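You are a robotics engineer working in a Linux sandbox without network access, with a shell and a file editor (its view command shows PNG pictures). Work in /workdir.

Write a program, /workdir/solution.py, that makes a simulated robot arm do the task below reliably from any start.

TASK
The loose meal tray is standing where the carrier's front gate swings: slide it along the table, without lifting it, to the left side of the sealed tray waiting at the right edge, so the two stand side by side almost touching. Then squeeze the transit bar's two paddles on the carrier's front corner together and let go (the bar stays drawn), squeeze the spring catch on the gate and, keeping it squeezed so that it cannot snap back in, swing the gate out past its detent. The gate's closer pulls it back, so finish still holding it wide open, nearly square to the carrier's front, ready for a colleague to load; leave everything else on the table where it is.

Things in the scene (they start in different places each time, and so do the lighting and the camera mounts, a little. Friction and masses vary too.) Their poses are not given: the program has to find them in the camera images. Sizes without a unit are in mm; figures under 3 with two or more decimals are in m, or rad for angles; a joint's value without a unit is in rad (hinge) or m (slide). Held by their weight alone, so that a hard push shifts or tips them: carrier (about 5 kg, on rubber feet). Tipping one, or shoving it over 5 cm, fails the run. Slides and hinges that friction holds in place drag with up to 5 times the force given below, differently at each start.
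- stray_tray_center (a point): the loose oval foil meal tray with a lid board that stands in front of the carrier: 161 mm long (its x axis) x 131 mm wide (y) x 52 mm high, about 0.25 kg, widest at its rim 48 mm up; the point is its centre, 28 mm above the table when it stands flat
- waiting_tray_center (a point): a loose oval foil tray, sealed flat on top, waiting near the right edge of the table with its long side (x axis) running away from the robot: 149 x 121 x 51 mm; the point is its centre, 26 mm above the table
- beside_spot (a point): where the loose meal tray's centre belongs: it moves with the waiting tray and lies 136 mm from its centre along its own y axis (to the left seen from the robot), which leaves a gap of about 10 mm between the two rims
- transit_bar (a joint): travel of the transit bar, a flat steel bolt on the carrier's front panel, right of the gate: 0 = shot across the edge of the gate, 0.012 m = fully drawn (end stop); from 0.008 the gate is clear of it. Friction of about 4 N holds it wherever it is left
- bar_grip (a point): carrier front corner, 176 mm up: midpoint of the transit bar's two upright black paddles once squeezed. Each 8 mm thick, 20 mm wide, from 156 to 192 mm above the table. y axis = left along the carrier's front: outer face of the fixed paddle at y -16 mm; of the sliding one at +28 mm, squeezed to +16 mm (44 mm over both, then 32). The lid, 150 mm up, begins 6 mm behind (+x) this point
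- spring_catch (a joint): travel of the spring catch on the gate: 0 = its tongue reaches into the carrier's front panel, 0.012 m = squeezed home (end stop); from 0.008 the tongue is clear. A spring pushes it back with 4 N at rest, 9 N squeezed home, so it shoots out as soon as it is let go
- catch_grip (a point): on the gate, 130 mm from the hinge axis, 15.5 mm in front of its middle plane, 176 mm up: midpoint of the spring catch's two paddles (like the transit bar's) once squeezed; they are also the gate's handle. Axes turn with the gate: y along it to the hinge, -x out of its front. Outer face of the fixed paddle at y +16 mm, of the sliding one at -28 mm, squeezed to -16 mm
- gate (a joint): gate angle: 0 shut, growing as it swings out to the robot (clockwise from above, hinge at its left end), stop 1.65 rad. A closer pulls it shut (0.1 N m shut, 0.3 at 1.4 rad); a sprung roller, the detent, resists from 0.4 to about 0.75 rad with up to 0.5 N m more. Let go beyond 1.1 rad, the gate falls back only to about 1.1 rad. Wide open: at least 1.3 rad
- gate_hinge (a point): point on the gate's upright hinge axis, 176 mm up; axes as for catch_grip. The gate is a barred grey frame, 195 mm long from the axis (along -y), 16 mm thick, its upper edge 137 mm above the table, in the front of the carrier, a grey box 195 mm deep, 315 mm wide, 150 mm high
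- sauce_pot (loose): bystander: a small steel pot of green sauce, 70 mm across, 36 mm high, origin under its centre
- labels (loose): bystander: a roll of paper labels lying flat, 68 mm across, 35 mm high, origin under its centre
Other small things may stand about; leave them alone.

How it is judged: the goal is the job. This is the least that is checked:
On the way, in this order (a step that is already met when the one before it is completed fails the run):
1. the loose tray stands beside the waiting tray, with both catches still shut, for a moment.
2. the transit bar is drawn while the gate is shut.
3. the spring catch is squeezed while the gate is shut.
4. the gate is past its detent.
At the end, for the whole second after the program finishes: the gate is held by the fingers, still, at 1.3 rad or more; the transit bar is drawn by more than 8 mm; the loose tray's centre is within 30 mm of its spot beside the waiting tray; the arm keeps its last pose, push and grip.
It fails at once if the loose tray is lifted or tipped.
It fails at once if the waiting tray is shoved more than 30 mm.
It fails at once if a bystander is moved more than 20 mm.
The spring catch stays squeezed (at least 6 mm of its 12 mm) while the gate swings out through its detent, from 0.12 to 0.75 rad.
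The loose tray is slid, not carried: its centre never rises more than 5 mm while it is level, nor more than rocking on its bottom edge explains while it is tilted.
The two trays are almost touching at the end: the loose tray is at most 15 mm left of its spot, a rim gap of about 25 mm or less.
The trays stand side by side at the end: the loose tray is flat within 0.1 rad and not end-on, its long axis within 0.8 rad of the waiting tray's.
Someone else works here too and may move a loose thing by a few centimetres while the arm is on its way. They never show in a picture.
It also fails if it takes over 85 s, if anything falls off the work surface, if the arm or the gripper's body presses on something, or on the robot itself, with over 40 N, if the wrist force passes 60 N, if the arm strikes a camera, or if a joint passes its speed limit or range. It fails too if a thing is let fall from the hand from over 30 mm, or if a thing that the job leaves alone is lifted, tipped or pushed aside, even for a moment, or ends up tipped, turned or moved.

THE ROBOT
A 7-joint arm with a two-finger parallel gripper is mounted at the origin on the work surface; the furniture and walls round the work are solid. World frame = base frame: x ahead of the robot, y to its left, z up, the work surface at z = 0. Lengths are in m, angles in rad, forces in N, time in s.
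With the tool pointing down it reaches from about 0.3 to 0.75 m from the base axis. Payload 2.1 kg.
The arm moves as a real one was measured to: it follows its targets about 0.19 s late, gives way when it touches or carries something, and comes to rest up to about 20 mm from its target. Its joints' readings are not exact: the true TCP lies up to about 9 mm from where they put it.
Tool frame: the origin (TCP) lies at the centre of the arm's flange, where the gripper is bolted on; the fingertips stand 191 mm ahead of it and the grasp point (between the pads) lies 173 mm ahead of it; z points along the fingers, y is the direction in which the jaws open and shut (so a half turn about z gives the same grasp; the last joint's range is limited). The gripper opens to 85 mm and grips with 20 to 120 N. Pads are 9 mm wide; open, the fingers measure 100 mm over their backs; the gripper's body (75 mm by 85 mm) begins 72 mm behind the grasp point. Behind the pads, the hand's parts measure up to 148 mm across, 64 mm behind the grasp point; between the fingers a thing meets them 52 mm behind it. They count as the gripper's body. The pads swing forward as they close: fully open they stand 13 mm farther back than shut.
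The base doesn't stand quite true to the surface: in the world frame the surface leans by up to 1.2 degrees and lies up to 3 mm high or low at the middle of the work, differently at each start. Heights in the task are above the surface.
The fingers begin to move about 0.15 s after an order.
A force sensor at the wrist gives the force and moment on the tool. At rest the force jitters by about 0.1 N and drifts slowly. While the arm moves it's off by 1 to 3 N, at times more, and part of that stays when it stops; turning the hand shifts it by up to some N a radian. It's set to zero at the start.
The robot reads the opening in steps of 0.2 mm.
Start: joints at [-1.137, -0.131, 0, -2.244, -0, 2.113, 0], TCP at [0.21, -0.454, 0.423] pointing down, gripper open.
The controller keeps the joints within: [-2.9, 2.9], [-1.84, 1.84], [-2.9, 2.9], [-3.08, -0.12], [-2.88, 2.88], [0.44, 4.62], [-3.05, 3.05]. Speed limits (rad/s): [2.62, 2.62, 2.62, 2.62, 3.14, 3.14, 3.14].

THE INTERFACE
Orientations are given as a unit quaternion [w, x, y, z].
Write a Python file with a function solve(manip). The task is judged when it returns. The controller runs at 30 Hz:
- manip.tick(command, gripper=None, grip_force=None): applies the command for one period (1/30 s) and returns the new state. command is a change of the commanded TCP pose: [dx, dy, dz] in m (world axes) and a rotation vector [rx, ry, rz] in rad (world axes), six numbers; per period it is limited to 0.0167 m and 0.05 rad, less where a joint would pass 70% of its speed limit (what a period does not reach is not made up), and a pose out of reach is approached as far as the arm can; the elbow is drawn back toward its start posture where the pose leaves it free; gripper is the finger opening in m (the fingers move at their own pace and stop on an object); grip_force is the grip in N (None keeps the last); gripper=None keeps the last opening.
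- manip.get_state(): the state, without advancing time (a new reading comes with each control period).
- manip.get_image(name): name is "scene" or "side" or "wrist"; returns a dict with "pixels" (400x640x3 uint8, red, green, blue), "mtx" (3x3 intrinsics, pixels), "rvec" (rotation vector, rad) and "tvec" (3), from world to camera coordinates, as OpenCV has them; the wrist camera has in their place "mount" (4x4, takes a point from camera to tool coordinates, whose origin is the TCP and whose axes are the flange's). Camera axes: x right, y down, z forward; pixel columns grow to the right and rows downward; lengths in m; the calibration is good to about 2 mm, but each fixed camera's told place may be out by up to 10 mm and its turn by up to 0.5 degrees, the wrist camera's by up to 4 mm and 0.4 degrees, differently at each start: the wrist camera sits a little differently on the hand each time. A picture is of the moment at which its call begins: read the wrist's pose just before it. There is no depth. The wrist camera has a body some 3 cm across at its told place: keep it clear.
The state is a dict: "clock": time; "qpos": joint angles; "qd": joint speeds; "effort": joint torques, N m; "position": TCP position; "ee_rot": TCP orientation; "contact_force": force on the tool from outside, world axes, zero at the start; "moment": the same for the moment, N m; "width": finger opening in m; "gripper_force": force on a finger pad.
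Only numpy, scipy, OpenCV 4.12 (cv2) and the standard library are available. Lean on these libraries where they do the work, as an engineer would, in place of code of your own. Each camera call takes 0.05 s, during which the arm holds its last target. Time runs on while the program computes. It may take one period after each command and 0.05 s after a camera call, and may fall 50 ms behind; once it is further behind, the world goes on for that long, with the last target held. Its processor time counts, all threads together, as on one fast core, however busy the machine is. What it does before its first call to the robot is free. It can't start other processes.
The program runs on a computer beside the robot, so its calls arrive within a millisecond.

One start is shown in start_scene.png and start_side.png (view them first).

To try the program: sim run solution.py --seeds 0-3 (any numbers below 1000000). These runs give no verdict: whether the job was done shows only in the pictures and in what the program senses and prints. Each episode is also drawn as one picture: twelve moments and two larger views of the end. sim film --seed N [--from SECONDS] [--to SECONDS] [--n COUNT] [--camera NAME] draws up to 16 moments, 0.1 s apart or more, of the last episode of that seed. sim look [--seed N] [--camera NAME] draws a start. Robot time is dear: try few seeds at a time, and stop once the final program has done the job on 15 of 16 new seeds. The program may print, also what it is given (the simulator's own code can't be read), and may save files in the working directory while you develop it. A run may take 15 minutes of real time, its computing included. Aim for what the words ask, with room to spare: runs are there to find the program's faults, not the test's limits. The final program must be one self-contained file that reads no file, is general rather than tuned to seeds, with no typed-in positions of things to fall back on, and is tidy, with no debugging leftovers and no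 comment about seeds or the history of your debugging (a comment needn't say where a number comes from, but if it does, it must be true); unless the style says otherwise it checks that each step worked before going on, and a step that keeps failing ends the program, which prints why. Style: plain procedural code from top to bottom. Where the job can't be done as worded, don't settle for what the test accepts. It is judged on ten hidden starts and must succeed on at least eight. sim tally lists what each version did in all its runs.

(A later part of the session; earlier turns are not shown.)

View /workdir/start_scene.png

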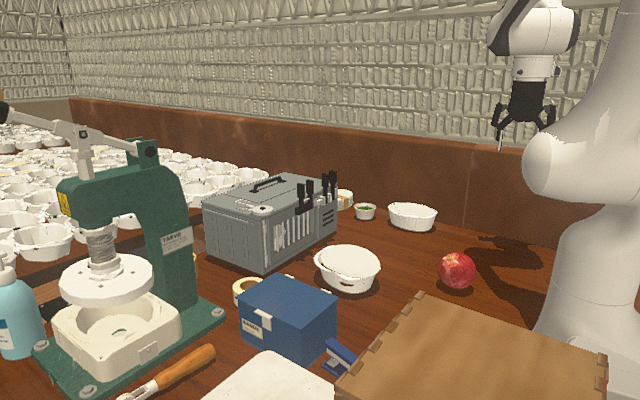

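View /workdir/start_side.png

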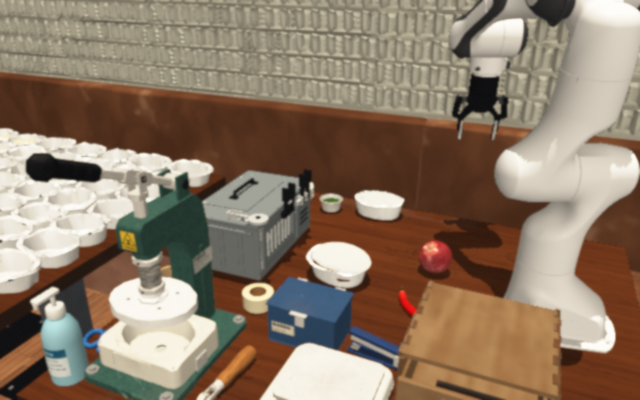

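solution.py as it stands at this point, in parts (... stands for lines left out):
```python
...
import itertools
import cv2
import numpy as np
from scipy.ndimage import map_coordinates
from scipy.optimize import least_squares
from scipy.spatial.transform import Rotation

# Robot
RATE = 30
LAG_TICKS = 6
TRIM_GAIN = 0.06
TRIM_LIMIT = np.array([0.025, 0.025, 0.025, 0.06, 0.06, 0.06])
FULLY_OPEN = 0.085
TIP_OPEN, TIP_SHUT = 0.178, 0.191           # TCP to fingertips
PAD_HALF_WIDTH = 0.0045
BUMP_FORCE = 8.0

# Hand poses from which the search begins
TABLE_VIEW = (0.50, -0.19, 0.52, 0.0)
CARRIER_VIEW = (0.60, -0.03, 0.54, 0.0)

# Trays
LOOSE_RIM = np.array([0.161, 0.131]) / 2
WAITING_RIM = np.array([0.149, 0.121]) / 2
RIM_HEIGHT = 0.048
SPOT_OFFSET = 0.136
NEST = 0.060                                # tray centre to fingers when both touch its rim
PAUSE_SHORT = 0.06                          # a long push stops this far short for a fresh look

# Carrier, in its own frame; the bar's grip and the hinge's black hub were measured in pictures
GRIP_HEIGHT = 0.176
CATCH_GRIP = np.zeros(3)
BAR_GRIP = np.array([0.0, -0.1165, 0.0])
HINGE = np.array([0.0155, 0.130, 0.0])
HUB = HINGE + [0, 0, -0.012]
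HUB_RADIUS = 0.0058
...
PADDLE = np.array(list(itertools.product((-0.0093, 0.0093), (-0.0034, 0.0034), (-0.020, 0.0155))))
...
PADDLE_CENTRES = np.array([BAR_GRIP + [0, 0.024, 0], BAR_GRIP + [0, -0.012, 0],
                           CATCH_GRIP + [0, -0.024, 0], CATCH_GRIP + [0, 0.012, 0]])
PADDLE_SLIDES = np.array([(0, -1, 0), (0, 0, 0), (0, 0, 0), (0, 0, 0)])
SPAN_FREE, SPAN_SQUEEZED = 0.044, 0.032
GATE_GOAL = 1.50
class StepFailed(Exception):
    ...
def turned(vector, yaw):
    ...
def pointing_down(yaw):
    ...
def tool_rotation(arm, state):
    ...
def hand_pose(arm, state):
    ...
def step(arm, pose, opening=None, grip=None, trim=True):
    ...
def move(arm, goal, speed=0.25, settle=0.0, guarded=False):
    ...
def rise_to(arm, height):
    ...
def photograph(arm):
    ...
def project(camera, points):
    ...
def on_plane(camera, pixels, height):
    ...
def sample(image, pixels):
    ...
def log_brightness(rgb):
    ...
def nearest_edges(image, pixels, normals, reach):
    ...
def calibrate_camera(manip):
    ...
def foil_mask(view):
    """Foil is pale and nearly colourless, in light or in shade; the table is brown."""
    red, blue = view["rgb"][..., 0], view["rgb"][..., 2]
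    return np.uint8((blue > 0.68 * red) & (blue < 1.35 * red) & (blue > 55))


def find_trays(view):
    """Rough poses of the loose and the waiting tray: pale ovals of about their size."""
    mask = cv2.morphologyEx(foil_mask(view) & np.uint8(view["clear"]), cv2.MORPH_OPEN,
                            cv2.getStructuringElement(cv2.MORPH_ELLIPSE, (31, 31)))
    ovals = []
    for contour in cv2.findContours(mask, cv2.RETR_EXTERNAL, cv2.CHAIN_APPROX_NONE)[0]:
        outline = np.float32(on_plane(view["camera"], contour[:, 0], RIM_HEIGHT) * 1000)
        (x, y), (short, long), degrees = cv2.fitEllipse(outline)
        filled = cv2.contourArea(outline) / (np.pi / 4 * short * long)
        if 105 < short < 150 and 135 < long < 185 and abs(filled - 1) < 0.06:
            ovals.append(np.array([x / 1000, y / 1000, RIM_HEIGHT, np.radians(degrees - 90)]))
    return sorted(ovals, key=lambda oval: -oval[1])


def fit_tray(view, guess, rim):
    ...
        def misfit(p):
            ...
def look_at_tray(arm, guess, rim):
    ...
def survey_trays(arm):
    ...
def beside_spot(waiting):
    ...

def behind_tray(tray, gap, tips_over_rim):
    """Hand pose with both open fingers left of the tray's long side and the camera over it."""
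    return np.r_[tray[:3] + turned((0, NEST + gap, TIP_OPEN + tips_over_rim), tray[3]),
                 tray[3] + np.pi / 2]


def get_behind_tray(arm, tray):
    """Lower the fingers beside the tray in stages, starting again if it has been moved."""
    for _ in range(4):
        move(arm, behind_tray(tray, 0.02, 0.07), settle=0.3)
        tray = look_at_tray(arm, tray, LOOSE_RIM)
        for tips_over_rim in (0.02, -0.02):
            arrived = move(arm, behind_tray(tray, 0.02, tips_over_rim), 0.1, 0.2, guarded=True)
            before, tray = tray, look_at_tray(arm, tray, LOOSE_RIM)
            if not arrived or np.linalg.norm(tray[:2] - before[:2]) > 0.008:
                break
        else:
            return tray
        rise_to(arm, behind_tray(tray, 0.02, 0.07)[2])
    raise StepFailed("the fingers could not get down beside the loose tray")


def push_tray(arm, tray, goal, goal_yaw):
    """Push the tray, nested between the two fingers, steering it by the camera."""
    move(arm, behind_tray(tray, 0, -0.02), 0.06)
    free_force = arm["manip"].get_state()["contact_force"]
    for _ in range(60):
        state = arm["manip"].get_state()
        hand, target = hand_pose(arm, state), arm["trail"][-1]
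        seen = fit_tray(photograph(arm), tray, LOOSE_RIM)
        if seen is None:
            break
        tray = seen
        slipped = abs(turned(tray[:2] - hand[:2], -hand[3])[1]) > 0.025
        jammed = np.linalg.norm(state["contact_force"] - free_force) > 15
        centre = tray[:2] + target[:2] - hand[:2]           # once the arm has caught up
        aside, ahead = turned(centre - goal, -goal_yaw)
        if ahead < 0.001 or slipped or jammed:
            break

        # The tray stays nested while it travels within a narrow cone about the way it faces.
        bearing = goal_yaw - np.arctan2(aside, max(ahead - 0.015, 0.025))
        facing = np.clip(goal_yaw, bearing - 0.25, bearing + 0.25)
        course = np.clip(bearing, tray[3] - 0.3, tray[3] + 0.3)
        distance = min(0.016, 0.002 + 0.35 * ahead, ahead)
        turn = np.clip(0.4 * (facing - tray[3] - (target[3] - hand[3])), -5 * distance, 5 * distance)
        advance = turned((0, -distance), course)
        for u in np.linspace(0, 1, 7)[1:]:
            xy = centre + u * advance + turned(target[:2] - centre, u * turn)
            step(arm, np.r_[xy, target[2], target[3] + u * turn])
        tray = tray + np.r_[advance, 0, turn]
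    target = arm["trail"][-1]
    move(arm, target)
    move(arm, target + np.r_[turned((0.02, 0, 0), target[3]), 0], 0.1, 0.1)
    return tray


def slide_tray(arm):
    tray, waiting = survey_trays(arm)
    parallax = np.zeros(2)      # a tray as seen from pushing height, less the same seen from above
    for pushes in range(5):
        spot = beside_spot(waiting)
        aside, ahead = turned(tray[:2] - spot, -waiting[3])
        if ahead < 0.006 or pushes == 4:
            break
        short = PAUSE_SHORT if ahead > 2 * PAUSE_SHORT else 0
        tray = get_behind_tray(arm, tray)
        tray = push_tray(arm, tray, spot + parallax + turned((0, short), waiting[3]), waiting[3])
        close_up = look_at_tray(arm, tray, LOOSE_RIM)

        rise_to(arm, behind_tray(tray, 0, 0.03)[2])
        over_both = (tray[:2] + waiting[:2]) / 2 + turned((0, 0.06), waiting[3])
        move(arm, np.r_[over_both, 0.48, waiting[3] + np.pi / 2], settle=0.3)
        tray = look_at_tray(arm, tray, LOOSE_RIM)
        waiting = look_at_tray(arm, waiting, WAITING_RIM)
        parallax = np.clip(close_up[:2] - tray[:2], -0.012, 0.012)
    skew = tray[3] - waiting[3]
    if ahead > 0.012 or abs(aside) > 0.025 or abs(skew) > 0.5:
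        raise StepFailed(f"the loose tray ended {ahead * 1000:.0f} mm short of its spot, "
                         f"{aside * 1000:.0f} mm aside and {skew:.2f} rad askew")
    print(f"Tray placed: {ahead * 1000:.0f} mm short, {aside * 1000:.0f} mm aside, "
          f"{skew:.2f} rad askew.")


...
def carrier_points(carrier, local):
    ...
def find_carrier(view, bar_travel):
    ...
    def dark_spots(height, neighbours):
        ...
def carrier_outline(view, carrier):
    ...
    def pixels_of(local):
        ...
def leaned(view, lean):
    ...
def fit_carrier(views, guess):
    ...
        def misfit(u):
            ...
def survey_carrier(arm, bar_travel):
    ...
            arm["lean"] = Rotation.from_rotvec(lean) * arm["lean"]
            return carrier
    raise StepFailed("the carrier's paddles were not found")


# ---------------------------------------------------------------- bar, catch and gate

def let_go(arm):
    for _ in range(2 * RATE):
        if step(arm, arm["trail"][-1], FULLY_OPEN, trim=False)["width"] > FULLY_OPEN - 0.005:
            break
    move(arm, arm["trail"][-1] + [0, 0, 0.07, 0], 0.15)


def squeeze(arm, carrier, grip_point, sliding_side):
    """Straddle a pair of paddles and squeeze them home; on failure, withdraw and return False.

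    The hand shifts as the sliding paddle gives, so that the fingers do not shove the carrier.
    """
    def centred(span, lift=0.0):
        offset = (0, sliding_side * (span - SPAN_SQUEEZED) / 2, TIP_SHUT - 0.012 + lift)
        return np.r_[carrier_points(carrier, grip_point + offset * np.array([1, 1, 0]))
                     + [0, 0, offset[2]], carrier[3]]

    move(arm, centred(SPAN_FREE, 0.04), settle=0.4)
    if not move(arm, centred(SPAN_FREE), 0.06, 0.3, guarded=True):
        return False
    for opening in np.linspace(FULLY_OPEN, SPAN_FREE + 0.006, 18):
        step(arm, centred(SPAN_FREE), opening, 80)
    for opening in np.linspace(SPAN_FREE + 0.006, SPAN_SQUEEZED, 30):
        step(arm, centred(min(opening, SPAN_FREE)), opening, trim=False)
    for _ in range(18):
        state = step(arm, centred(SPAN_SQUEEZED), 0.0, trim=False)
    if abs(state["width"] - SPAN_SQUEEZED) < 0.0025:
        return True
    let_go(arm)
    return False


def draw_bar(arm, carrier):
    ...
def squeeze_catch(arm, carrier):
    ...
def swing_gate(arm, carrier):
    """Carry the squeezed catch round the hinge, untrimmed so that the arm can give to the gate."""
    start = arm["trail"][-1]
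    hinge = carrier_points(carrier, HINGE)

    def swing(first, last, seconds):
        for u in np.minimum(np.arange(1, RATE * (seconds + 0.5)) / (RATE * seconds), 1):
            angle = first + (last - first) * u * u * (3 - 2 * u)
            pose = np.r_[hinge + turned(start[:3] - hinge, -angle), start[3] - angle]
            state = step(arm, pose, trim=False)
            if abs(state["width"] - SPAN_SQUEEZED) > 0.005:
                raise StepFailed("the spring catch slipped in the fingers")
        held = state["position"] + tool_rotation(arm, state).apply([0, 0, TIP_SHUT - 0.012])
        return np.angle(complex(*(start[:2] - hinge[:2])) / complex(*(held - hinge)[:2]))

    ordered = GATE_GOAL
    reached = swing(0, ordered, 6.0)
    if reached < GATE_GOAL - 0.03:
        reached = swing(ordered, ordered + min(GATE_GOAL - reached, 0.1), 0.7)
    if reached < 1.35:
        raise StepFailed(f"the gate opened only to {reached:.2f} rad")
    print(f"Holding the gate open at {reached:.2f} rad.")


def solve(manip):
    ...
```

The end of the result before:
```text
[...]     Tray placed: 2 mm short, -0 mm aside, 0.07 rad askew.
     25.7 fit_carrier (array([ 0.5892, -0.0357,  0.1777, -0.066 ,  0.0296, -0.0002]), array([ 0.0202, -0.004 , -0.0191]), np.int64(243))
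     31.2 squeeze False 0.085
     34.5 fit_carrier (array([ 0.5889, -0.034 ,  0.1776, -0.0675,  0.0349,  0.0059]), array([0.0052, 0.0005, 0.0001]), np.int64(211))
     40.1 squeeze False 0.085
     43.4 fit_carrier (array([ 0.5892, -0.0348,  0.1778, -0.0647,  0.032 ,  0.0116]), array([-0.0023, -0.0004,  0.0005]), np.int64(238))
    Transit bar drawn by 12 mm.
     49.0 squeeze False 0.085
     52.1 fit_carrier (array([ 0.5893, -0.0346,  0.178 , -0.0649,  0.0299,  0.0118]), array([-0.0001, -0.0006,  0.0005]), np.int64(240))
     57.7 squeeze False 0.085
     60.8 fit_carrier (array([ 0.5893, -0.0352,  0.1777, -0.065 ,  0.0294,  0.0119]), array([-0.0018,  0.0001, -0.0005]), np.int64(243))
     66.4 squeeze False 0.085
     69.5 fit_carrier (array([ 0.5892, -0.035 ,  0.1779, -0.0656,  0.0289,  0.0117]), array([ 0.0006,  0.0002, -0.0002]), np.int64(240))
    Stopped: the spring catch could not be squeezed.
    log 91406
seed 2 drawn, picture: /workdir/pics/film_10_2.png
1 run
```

```bash
cd /workdir; cat > lg.py <<'E'
import pickle,sys,numpy as np
np.set_printoptions(precision=4,suppress=True,linewidth=200)
log,pics,ev=pickle.load(open(f'd/r_{sys.argv[1]}.pk','rb'));a,b,n=map(float,sys.argv[2:5])
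for s in [s for s in log if a<s['clock']<b][::int(n)]:print('%.2f'%s['clock'],s['position'],s['contact_force'].round(1),s['moment'].round(2),'%.4f %.1f'%(s['width'],s['gripper_force']))
E
python3 lg.py 91406 27.5 30.6 3; python3 lg.py 91406 46 48.4 3
```

View /workdir/pics/film_10_2.png

```text
27.53 [ 0.5818 -0.1467  0.3551] [-0.3  1.4 -0.4] [ 0.02  0.03 -0.01] 0.0855 0.0
27.63 [ 0.5822 -0.1466  0.3514] [-0.2  1.3 -0.9] [ 0.03  0.03 -0.  ] 0.0855 0.0
27.73 [ 0.5825 -0.1465  0.3504] [-0.1  1.9 -0.1] [ 0.02  0.03 -0.  ] 0.0855 0.0
27.83 [ 0.5825 -0.1465  0.3504] [-0.3  1.6  0.3] [ 0.03  0.04 -0.  ] 0.0855 0.0
27.93 [ 0.5826 -0.1464  0.3505] [-0.2  1.7  0. ] [ 0.02  0.03 -0.  ] 0.0855 0.0
28.03 [ 0.5826 -0.1463  0.3505] [-0.   1.6 -0.2] [ 0.03  0.03 -0.01] 0.0818 0.0
28.13 [ 0.5827 -0.1462  0.3505] [-0.1  1.6 -0. ] [ 0.02  0.04 -0.01] 0.0757 0.0
28.23 [ 0.5827 -0.1463  0.3505] [0.1 1.6 0.1] [ 0.01  0.03 -0.  ] 0.0695 0.0
28.33 [ 0.5827 -0.1462  0.3505] [-0.2  1.7  0.1] [ 0.02  0.03 -0.  ] 0.0633 0.0
28.43 [ 0.5827 -0.1462  0.3505] [0.  1.6 0. ] [ 0.03  0.02 -0.01] 0.0571 0.0
28.53 [ 0.5827 -0.1462  0.3505] [0.1 1.6 0.1] [ 0.02  0.02 -0.01] 0.0509 0.0
28.63 [ 0.5827 -0.1461  0.3505] [0.1 1.6 0. ] [0.02 0.03 0.  ] 0.0489 0.0
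28.73 [ 0.5827 -0.1462  0.3505] [0.3 1.5 0.2] [ 0.02  0.03 -0.  ] 0.0471 0.0
28.83 [ 0.5827 -0.146   0.3505] [-0.3  3.1  1.7] [ 0.58  0.14 -0.  ] 0.0453 0.9
28.93 [ 0.5829 -0.1454  0.3506] [-1.6  0.2  2.5] [-0.26  0.51 -0.02] 0.0435 7.6
29.03 [ 0.5827 -0.1462  0.3508] [-0.6 -0.5  1.8] [-0.33  0.22  0.05] 0.0417 9.7
29.13 [ 0.5825 -0.1471  0.3511] [-0.2 -0.9  2.2] [-0.45  0.23  0.1 ] 0.0399 9.9
29.23 [ 0.5823 -0.148   0.3513] [-0.3 -1.2  2.7] [-0.51  0.22  0.14] 0.0381 10.0
29.33 [ 0.5821 -0.1489  0.3515] [-0.2 -0.8  2.2] [-0.55  0.21  0.14] 0.0361 10.0
29.43 [ 0.582  -0.1497  0.3517] [-0.3 -0.8  2.3] [-0.57  0.2   0.13] 0.0343 10.0
29.53 [ 0.5818 -0.1506  0.3519] [-0.  -1.1  2.5] [-0.67  0.2   0.14] 0.0325 10.2
29.63 [ 0.5816 -0.152   0.3524] [ 0.7  1.  -0.1] [ 0.06 -0.14 -0.1 ] 0.0281 81.0
29.73 [ 0.5816 -0.1521  0.3523] [0.4 0.9 1. ] [-0.06 -0.   -0.09] 0.0281 80.9
29.83 [ 0.5816 -0.1521  0.3523] [0.5 0.7 1. ] [-0.1   0.01 -0.1 ] 0.0281 81.0
29.93 [ 0.5816 -0.1521  0.3523] [0.4 0.9 0.8] [-0.1   0.01 -0.1 ] 0.0281 81.0
30.03 [ 0.5816 -0.1521  0.3524] [0.5 0.8 0.9] [-0.1   0.01 -0.1 ] 0.0281 81.0
30.13 [ 0.5816 -0.1521  0.3524] [0.6 0.7 0.9] [-0.1   0.01 -0.1 ] 0.0281 81.0
30.23 [ 0.5818 -0.1509  0.3518] [-0.2  2.2 -0. ] [ 0.07  0.03 -0.01] 0.0391 0.0
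30.33 [ 0.5819 -0.1506  0.3519] [-0.2  1.2  0.7] [ 0.    0.03 -0.01] 0.0541 0.0
30.43 [ 0.5819 -0.1506  0.3519] [-0.3  1.5  0.5] [ 0.01  0.04 -0.01] 0.0690 0.0
30.53 [ 0.5819 -0.1506  0.3519] [-0.4  1.8 -0.1] [0.02 0.05 0.  ] 0.0838 0.0
46.03 [ 0.5855 -0.0409  0.3542] [-0.2  1.4 -0.1] [ 0.01  0.03 -0.01] 0.0673 0.0
46.13 [ 0.5856 -0.0409  0.3545] [-0.2  1.6  0. ] [ 0.01  0.04 -0.  ] 0.0613 0.0
46.23 [ 0.586  -0.0409  0.355 ] [-0.3  1.5 -0.3] [ 0.01  0.04 -0.01] 0.0551 0.0
46.33 [ 0.5863 -0.041   0.3556] [-0.5  1.5 -0.4] [ 0.01  0.04 -0.01] 0.0501 0.0
46.43 [ 0.5865 -0.0412  0.3559] [-1.3 -0.8  1.3] [-0.64  0.25  0.  ] 0.0483 1.1
46.53 [ 0.5865 -0.0421  0.3561] [-0.6 -0.1  1.1] [-0.51  0.2  -0.  ] 0.0465 0.7
46.63 [ 0.5866 -0.043   0.3563] [-1.2 -0.6  1.1] [-0.57  0.29 -0.01] 0.0447 0.9
46.73 [ 0.5867 -0.0429  0.3565] [-2.4  2.2  2.8] [0.28 0.57 0.  ] 0.0429 4.8
46.83 [ 0.5869 -0.042   0.3568] [-3.5  2.7  4. ] [0.45 0.85 0.01] 0.0411 5.9
46.93 [ 0.5872 -0.0411  0.357 ] [-3.6  2.4  5. ] [0.47 1.14 0.01] 0.0393 6.7
47.03 [ 0.5873 -0.0402  0.3572] [-4.4  2.7  5.5] [0.45 1.33 0.02] 0.0373 7.4
47.13 [ 0.5873 -0.0393  0.3575] [-5.   2.8  5.2] [0.43 1.4  0.01] 0.0355 8.1
47.23 [ 0.5874 -0.0384  0.3576] [-5.2  2.8  5.6] [0.42 1.47 0.01] 0.0337 8.9
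47.33 [ 0.5874 -0.0376  0.3579] [-6.8  3.7 12.7] [0.81 1.96 0.02] 0.0310 25.0
47.43 [ 0.5874 -0.0369  0.3587] [-4.5  2.1  3.4] [-0.55  1.44 -0.03] 0.0284 80.0
47.53 [ 0.5874 -0.0369  0.3587] [-4.6  1.9  3.2] [-0.57  1.45 -0.02] 0.0284 80.0
47.63 [ 0.5874 -0.0369  0.3587] [-4.5  2.   3.3] [-0.55  1.46 -0.02] 0.0284 80.1
47.73 [ 0.5874 -0.0369  0.3587] [-4.6  2.2  3.2] [-0.55  1.46 -0.02] 0.0284 80.1
47.83 [ 0.5874 -0.0369  0.3587] [-4.7  2.   3.3] [-0.55  1.46 -0.02] 0.0284 80.1
47.93 [ 0.5874 -0.0369  0.3586] [-2.6  0.6 -5.4] [-0.91  0.83 -0.06] 0.0299 46.3
48.03 [ 0.5871 -0.0404  0.3567] [-1.1 -3.5 -2.6] [-1.07  0.29 -0.02] 0.0442 2.2
48.13 [ 0.5871 -0.0416  0.3554] [-0.1  1.2 -0.3] [ 0.04  0.06 -0.01] 0.0593 0.0
48.23 [ 0.5872 -0.04    0.3554] [-0.4  1.4  0.1] [ 0.03  0.03 -0.  ] 0.0743 0.0
48.33 [ 0.5874 -0.0388  0.3554] [0.  1.6 0. ] [ 0.04  0.03 -0.  ] 0.0849 0.0
```

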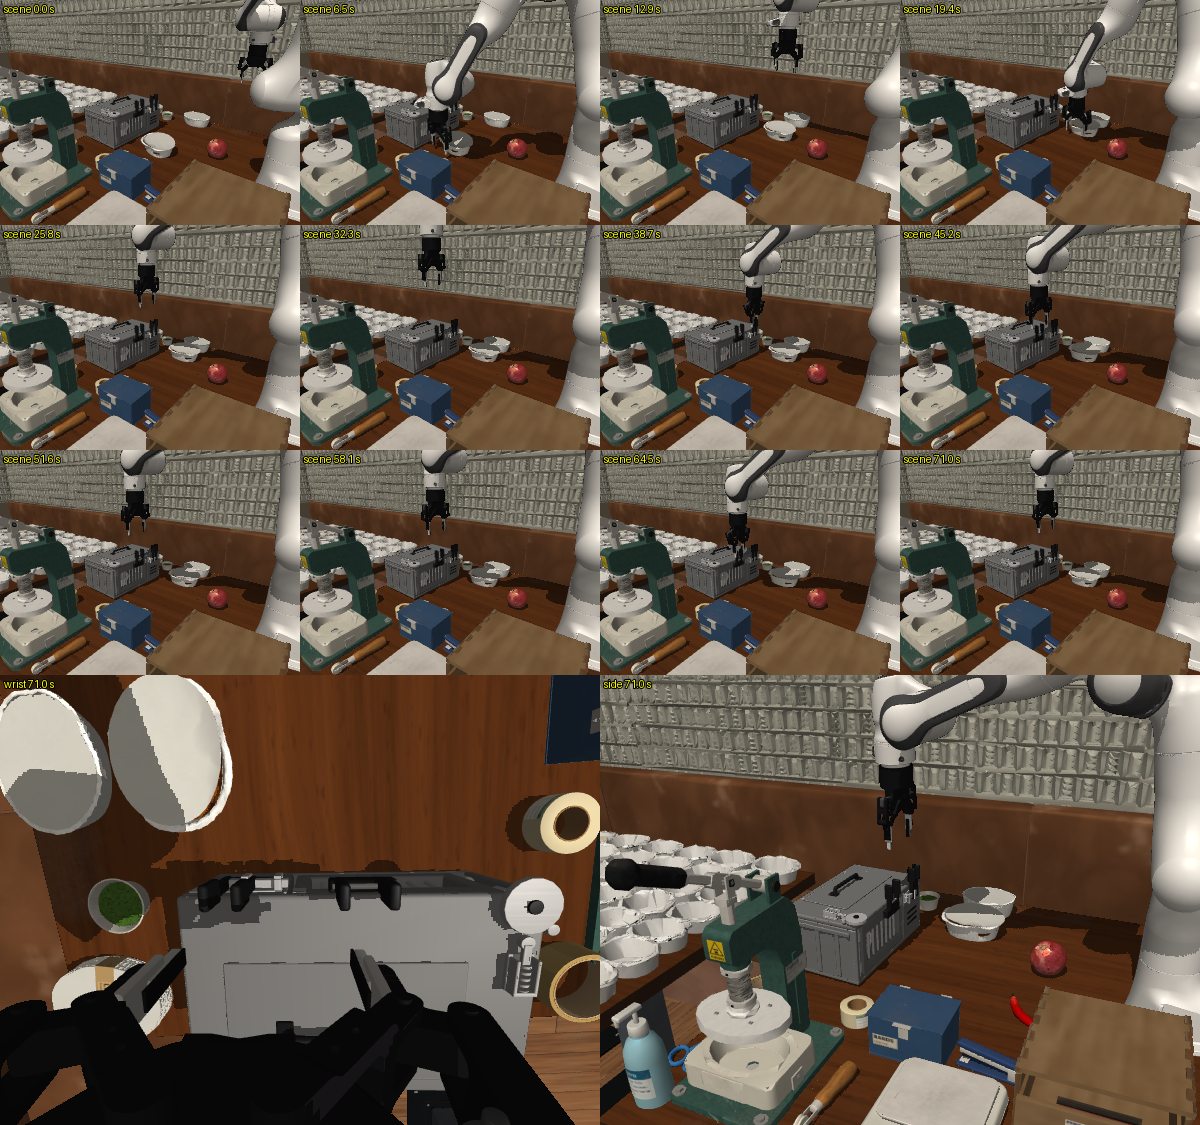

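```bash
cd /workdir; python3 - <<'E'
s=open('solution.py').read()
def R(a,b):
    global s
    assert s.count(a)>=1,a
    s=s.replace(a,b)
R('''def let_go(arm):''','''def squeezed_home(state):
    """Under a full grip the opening reads a few millimetres less than the paddles' span."""
    return -0.007 < state["width"] - SPAN_SQUEEZED < 0.001


def let_go(arm):''')
R('abs(state["width"] - SPAN_SQUEEZED) < 0.0025','squeezed_home(state)')
R('abs(state["width"] - SPAN_SQUEEZED) > 0.005','not squeezed_home(state)')
R("opening, 80)","opening, GRIP_FORCE)");R("BUMP_FORCE = 8.0\n","BUMP_FORCE = 8.0\nGRIP_FORCE = 70.0\n")
R('''        offset = (0, sliding_side * (span - SPAN_SQUEEZED) / 2, TIP_SHUT - 0.012 + lift)
        return np.r_[carrier_points(carrier, grip_point + offset * np.array([1, 1, 0]))
                     + [0, 0, offset[2]], carrier[3]]
''','''        middle = grip_point + [0, sliding_side * (span - SPAN_SQUEEZED) / 2, 0]
        return np.r_[carrier_points(carrier, middle) + [0, 0, GRIP_DEPTH + lift], carrier[3]]
''')
R("TIP_SHUT - 0.012","GRIP_DEPTH")
R("TIP_OPEN, TIP_SHUT = 0.178, 0.191           # TCP to fingertips\n","TIP_OPEN = 0.178                            # TCP to the open fingertips\nGRIP_DEPTH = 0.179                          # TCP to a grip point; keeps the tips well above the lid\n")
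open('solution.py','w').write(s)
E
cat solution.py dbg_tail.py > dbg.py; sim run dbg.py --seeds 11-13
```

```text
seed 11: ran (47.35 s)
  peaks (forces smoothed over 0.04 s; joint_speed as a share of its limit): {'wrist_N': 8.03, 'joint_speed': 0.49}
  printed:
      2.4 survey_trays (array([ 0.4388,  0.012 ,  0.0459, -0.231 ]), array([ 0.4716, -0.3697,  0.0539,  0.0562]))
      6.3 get_behind_tray [ 0.4462  0.023   0.0457 -0.265 ]
     11.4 push_tray [ 0.4595 -0.1708  0.047   0.0552]
     16.9 get_behind_tray [ 0.4602 -0.1722  0.0475  0.0559]
     19.8 push_tray [ 0.4637 -0.2239  0.0478  0.1105]
    Tray placed: 2 mm short, 1 mm aside, 0.04 rad askew.
     26.4 fit_carrier (array([ 0.5843, -0.0143,  0.174 , -0.0806,  0.0092, -0.0002]), array([ 0.0182, -0.001 , -0.0209]), np.int64(244))
     30.7 squeeze True 0.0285
     35.2 fit_carrier (array([ 0.5846, -0.013 ,  0.174 , -0.0807,  0.0139,  0.0116]), array([ 0.0042, -0.001 , -0.0003]), np.int64(245))
    Transit bar drawn by 12 mm.
     39.6 squeeze True 0.029
    Holding the gate open at 1.47 rad.
    log 60982
seed 12: ran (46.03 s)
  peaks (forces smoothed over 0.04 s; joint_speed as a share of its limit): {'wrist_N': 9.38, 'joint_speed': 0.49}
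  printed:
      2.4 survey_trays (array([ 0.4444, -0.0525,  0.0532, -0.2393]), array([ 0.4695, -0.3644,  0.0649,  0.0627]))
      6.3 get_behind_tray [ 0.4512 -0.0408  0.054  -0.2824]
     10.2 push_tray [ 0.4555 -0.1624  0.0552  0.0516]
     15.6 get_behind_tray [ 0.4576 -0.1653  0.0559  0.0557]
     18.5 push_tray [ 0.4612 -0.2167  0.0559  0.1032]
    Tray placed: 2 mm short, -1 mm aside, 0.05 rad askew.
     25.1 fit_carrier (array([ 0.5862,  0.0206,  0.1819, -0.0473,  0.0077, -0.0005]), array([ 0.0289,  0.0007, -0.0201]), np.int64(250))
     29.4 squeeze True 0.0282
     33.9 fit_carrier (array([ 0.5865,  0.0206,  0.1818, -0.0456,  0.0073,  0.0118]), array([-0.0003, -0.0009,  0.001 ]), np.int64(247))
    Transit bar drawn by 12 mm.
     38.3 squeeze True 0.0285
    Holding the gate open at 1.48 rad.
    log 32258
seed 13: ran (46.82 s)
  peaks (forces smoothed over 0.04 s; joint_speed as a share of its limit): {'wrist_N': 10.09, 'joint_speed': 0.49}; upsets: ['stray_tray was moved 32 mm at 3.2 s']
  printed:
      2.4 survey_trays (array([ 0.4364,  0.0113,  0.058 , -0.3649]), array([ 0.4697, -0.3598,  0.0589,  0.1592]))
      6.2 get_behind_tray [ 0.4272 -0.0017  0.0562 -0.3564]
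     10.8 push_tray [ 0.4395 -0.1623  0.055   0.1532]
     16.3 get_behind_tray [ 0.4409 -0.1644  0.0554  0.1758]
     19.2 push_tray [ 0.4495 -0.2143  0.0547  0.1936]
    Tray placed: 2 mm short, -3 mm aside, 0.06 rad askew.
     25.9 fit_carrier (array([ 0.61  ,  0.0077,  0.1808, -0.0246,  0.0217,  0.0004]), array([ 0.0236, -0.0048, -0.0203]), np.int64(240))
     30.2 squeeze True 0.0284
     34.7 fit_carrier (array([ 0.6097,  0.0078,  0.1807, -0.0243,  0.0219,  0.0116]), array([-0.    ,  0.0006,  0.0009]), np.int64(241))
    Transit bar drawn by 12 mm.
     39.0 squeeze True 0.0285
    Holding the gate open at 1.47 rad.
    log 20317
seed 11 drawn, picture: /workdir/pics/film_13_11.png
seed 12 drawn, picture: /workdir/pics/film_13_12.png
seed 13 drawn, picture: /workdir/pics/film_13_13.png
3 run
```

```bash
cd /workdir; python3 lg.py 20317 37.5 48 7; sim film --seed 13 --from 37 --to 47 --n 12 --camera wrist;  sim film --seed 13 --from 4 --to 20 --n 16 --camera wrist
```

View /workdir/pics/film_13_13.png

```text
37.52 [0.6066 0.0013 0.3581] [ 1.4 -2.1 -0.2] [0.03 0.04 0.07] 0.0551 0.0
37.75 [0.6072 0.0012 0.359 ] [ 0.6 -3.8  1.3] [-0.53  0.16  0.07] 0.0477 0.9
37.98 [ 0.6075 -0.0007  0.3594] [-0.2 -0.3  1.6] [0.74 0.39 0.09] 0.0435 5.5
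38.22 [0.6078 0.0015 0.36  ] [-2.  -1.8  4.1] [0.25 0.99 0.11] 0.0391 6.3
38.45 [0.608  0.0036 0.3605] [-3.4 -2.4  5.6] [0.19 1.4  0.11] 0.0349 8.0
38.68 [0.6079 0.0057 0.3616] [-3.2 -3.3  4.5] [-1.02  1.4   0.07] 0.0285 71.1
38.92 [0.6079 0.0057 0.3616] [-3.  -2.8  3. ] [-0.87  1.38  0.08] 0.0285 70.8
39.15 [0.6079 0.0057 0.3616] [-3.  -2.6  3.1] [-0.86  1.38  0.08] 0.0285 70.8
39.38 [0.6079 0.0057 0.3616] [-3.4 -2.5  3.6] [-0.85  1.45  0.15] 0.0285 70.8
39.62 [0.6078 0.0057 0.3615] [-4.  -2.9  5.4] [-0.89  1.63  0.37] 0.0285 71.1
39.85 [0.6074 0.006  0.3615] [-3.8 -3.1  4.7] [-0.93  1.47  0.68] 0.0285 71.0
40.08 [0.6048 0.0067 0.3616] [-3.1 -3.4  4.7] [-0.9   1.34  0.78] 0.0285 70.8
40.32 [0.5994 0.008  0.3616] [-2.7 -3.3  5.1] [-0.85  1.14  0.71] 0.0285 70.2
40.55 [0.5929 0.0101 0.3616] [-2.4 -3.8  4.4] [-0.76  0.92  0.66] 0.0285 69.6
40.78 [0.5855 0.0128 0.3617] [-2.5 -3.9  2.9] [-0.68  0.7   0.58] 0.0285 69.1
41.02 [0.5775 0.0164 0.3618] [-1.8 -3.8  3.4] [-0.63  0.71  0.56] 0.0285 69.1
41.25 [0.5688 0.0209 0.3619] [-2.5 -4.3  3.9] [-0.58  0.69  0.55] 0.0285 69.1
41.48 [0.56   0.0263 0.362 ] [-2.4 -4.1  3.2] [-0.83  0.45  0.59] 0.0285 69.2
41.72 [0.5535 0.0305 0.362 ] [ 0.1 -5.2  2.3] [-1.15  0.05  1.17] 0.0285 70.6
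41.95 [0.5478 0.0352 0.3622] [ 2.8 -6.8  3.2] [-1.44 -0.32  1.69] 0.0285 72.3
42.18 [0.5356 0.0475 0.3622] [-3.4 -2.8  2.5] [-0.05  0.61  0.47] 0.0284 69.6
42.42 [0.5279 0.0572 0.3623] [-2.3 -3.5  4. ] [-0.21  0.35  0.6 ] 0.0284 69.3
42.65 [0.5214 0.0672 0.3624] [-4.1 -1.8  3.8] [0.31 0.59 0.44] 0.0284 69.3
42.88 [0.5156 0.078  0.3625] [-4.2 -0.5  3.6] [0.35 0.48 0.34] 0.0284 69.1
43.12 [0.511  0.0886 0.3627] [-4.6  0.1  4.3] [0.41 0.45 0.26] 0.0284 69.0
43.35 [0.5077 0.0982 0.3628] [-4.1 -1.4  3.3] [0.32 0.45 0.35] 0.0284 69.1
43.58 [0.5052 0.1073 0.3629] [-4.  -0.8  4.5] [0.3  0.52 0.3 ] 0.0284 69.1
43.82 [0.5032 0.1161 0.3629] [-3.3 -0.6  3. ] [0.33 0.25 0.29] 0.0284 69.4
44.05 [0.5016 0.1237 0.363 ] [-1.   0.4  0.8] [ 0.41 -0.14  0.29] 0.0284 69.7
44.28 [0.5004 0.13   0.363 ] [0.4 1.1 0.5] [ 0.44 -0.33  0.32] 0.0284 70.5
44.52 [0.4995 0.1351 0.363 ] [1.2 0.8 0.2] [ 0.47 -0.43  0.34] 0.0284 71.4
44.75 [0.4989 0.1389 0.3629] [2.  1.6 0.7] [ 0.49 -0.52  0.37] 0.0284 72.2
44.98 [0.4986 0.1412 0.3629] [2.9 1.2 0.2] [ 0.49 -0.57  0.38] 0.0284 72.8
45.22 [0.4985 0.1424 0.3629] [2.8 1.3 0.7] [ 0.45 -0.54  0.37] 0.0284 72.8
45.45 [0.4985 0.1426 0.3629] [3.1 1.2 0.7] [ 0.42 -0.58  0.36] 0.0284 72.8
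picture: /workdir/pics/part_0_13.png
picture: /workdir/pics/part_1_13.png
```

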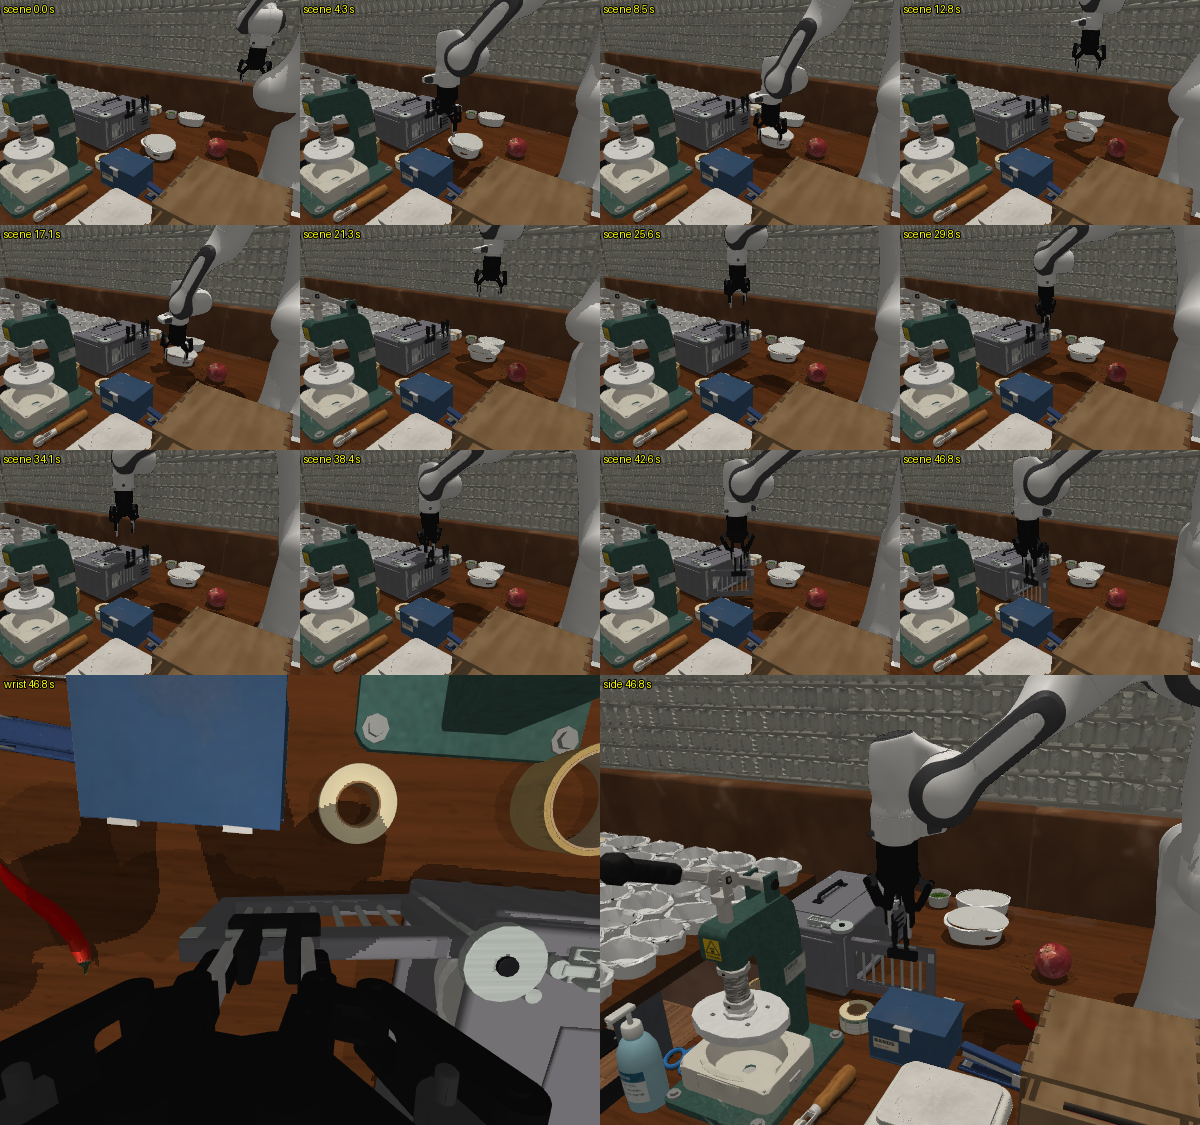

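View /workdir/pics/film_13_12.png

View /workdir/pics/part_1_13.png

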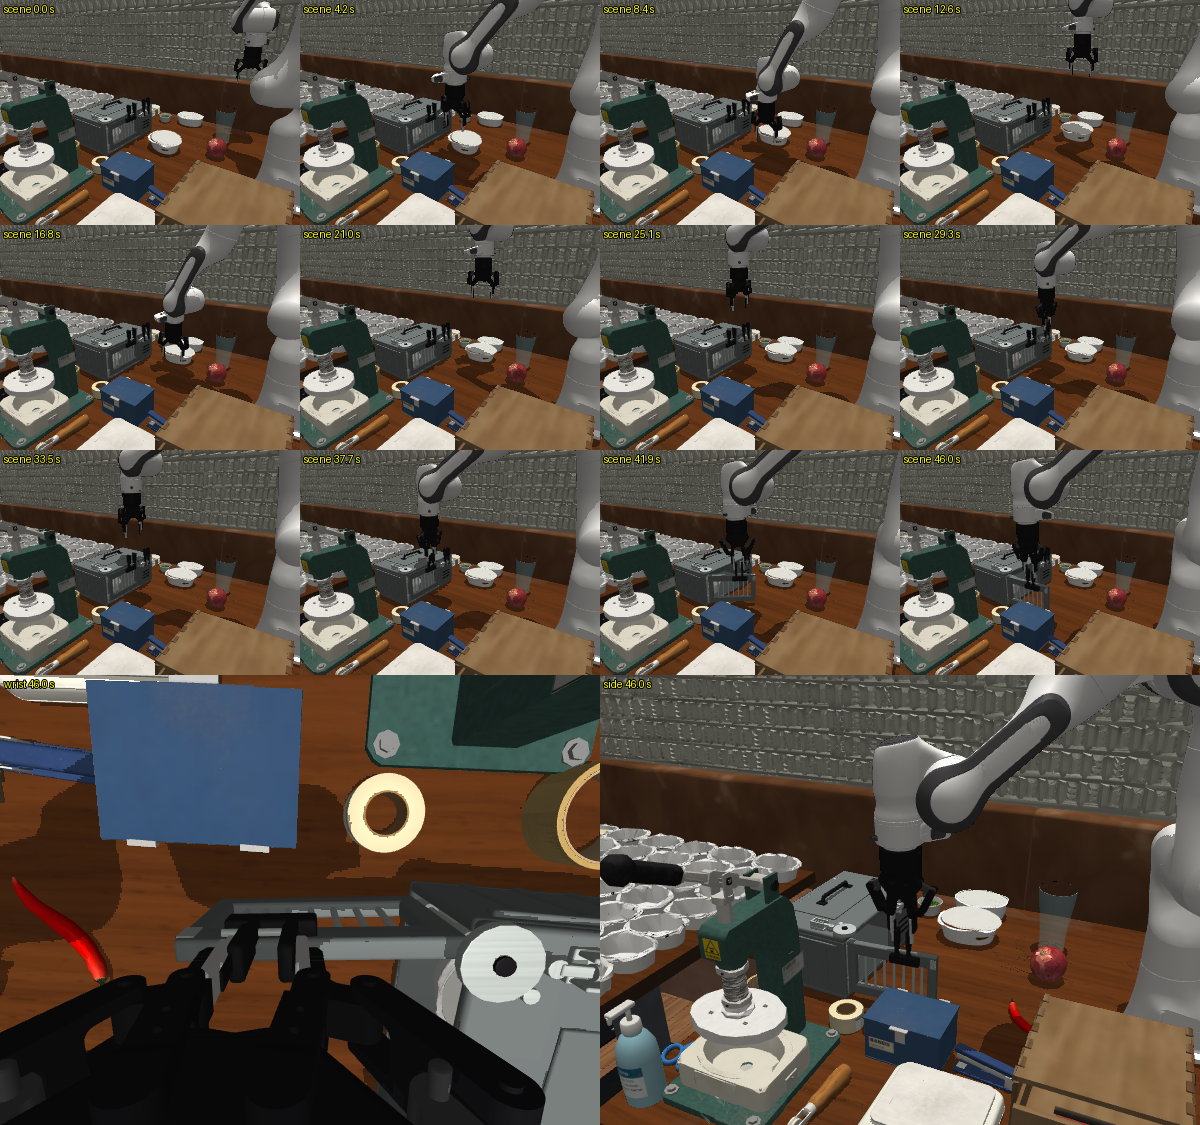

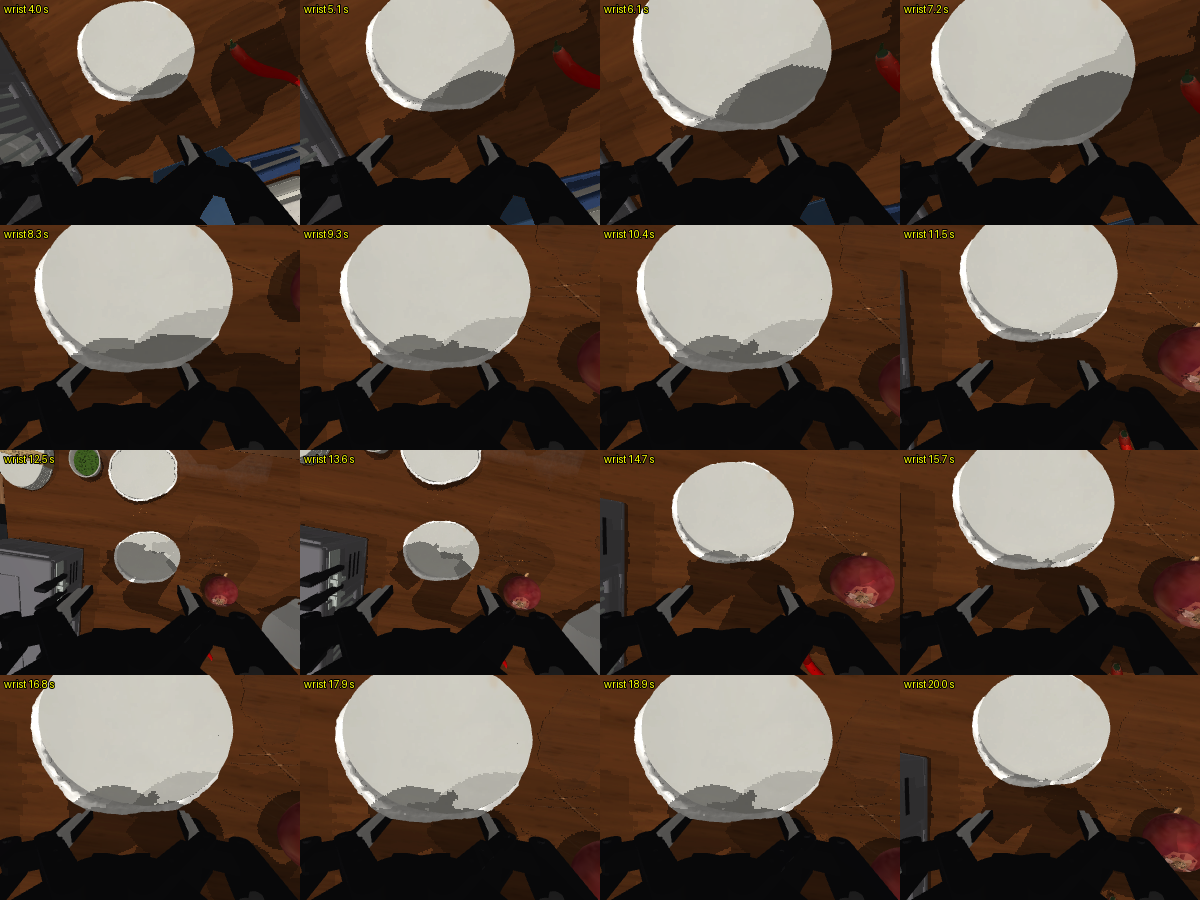

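```bash
cd /workdir; python3 - <<'E'
s=open('solution.py').read()
def R(a,b):
    global s
    assert s.count(a)>=1,a
    s=s.replace(a,b)
R("(blue > 55)","(blue > 45)")
a=s.index("def get_behind_tray");b=s.index("def push_tray")
s=s[:a]+'''def get_behind_tray(arm, tray):
    """Lower the fingers beside the tray in stages, starting again if it has been moved."""
    def stand_off(tips_over_rim):
        # Held nearly square, the hand stays clear of the carrier however the tray is turned.
        return behind_tray(np.r_[tray[:3], np.clip(tray[3], -0.2, 0.2)], 0.02, tips_over_rim)

    for _ in range(4):
        move(arm, stand_off(0.09), settle=0.3)
        tray = look_at_tray(arm, tray, LOOSE_RIM)
        for tips_over_rim in (0.02, -PUSH_DEPTH):
            arrived = move(arm, stand_off(tips_over_rim), 0.08, 0.2, guarded=True)
            before, tray = tray, look_at_tray(arm, tray, LOOSE_RIM)
            if not arrived or np.linalg.norm(tray[:2] - before[:2]) > 0.008:
                break
        else:
            return tray
        rise_to(arm, stand_off(0.09)[2])
    raise StepFailed("the fingers could not get down beside the loose tray")


'''+s[b:]
R("move(arm, behind_tray(tray, 0, -0.02), 0.06)","move(arm, behind_tray(tray, 0, -PUSH_DEPTH), 0.05, 0.2)")
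R("PAUSE_SHORT = ","PUSH_DEPTH = 0.02                           # fingertips below the rim while pushing\nPAUSE_SHORT = ")
R("turned((0, 0.06), waiting[3])","turned((0, 0.055), waiting[3])");R("over_both, 0.48","over_both, 0.51")
R('''    hinge = carrier_points(carrier, HINGE)
''','''    hinge = carrier_points(carrier, HINGE)
    rest_force = arm["manip"].get_state()["contact_force"]
''')
R('''slipped in the fingers")
''','''slipped in the fingers")
            if np.linalg.norm(state["contact_force"] - rest_force) > 35:
                raise StepFailed(f"the gate is blocked before {angle:.2f} rad")
''')
R("(seconds + 0.5)","(seconds + 1.0)")
R('''"""Rough poses of the loose and the waiting tray: pale ovals of about their size."""''','''"""Rough poses of the pale ovals of about a tray's size, from left to right."""''')
open('solution.py','w').write(s)
E
sim run solution.py --seeds 100-103
cat > mo.py <<'E'
import sys,glob,cv2,numpy as np,os
I=[cv2.resize(cv2.imread(max(glob.glob(f'pics/film_*_{s}.png'),key=os.path.getmtime))[675:],None,fx=.8,fy=.8,interpolation=cv2.INTER_AREA) for s in range(int(sys.argv[1]),int(sys.argv[2])+1)]
cv2.imwrite('d/a.png',np.vstack([np.hstack(I[i:i+2]) for i in range(0,len(I),2)]))
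E
python3 mo.py 100 103
```

View /workdir/d/a.png

```text
seed 100: ran (49.73 s)
  peaks (forces smoothed over 0.04 s; joint_speed as a share of its limit): {'wrist_N': 9.89, 'joint_speed': 0.5}
  printed:
    Tray placed: 3 mm short, 1 mm aside, 0.03 rad askew.
    Transit bar drawn by 11 mm.
    Holding the gate open at 1.47 rad.
seed 101: ran (49.78 s)
  peaks (forces smoothed over 0.04 s; joint_speed as a share of its limit): {'wrist_N': 12.45, 'joint_speed': 0.5}
  printed:
    Tray placed: 2 mm short, 3 mm aside, 0.03 rad askew.
    Transit bar drawn by 12 mm.
    Holding the gate open at 1.49 rad.
seed 102: ran (49.77 s)
  peaks (forces smoothed over 0.04 s; joint_speed as a share of its limit): {'wrist_N': 10.62, 'joint_speed': 0.5}; upsets: ['stray_tray was moved 26 mm at 3.5 s']
  printed:
    Tray placed: 3 mm short, 3 mm aside, 0.03 rad askew.
    Transit bar drawn by 12 mm.
    Holding the gate open at 1.48 rad.
seed 103: ran (48.65 s)
  peaks (forces smoothed over 0.04 s; joint_speed as a share of its limit): {'wrist_N': 12.14, 'joint_speed': 0.5}; upsets: ['stray_tray was moved 18 mm at 3.5 s']
  printed:
    Tray placed: 3 mm short, 4 mm aside, -0.00 rad askew.
    Transit bar drawn by 11 mm.
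    Holding the gate open at 1.48 rad.
seed 100 drawn, picture: /workdir/pics/film_17_100.png
seed 101 drawn, picture: /workdir/pics/film_17_101.png
seed 102 drawn, picture: /workdir/pics/film_17_102.png
seed 103 drawn, picture: /workdir/pics/film_17_103.png
4 run
```

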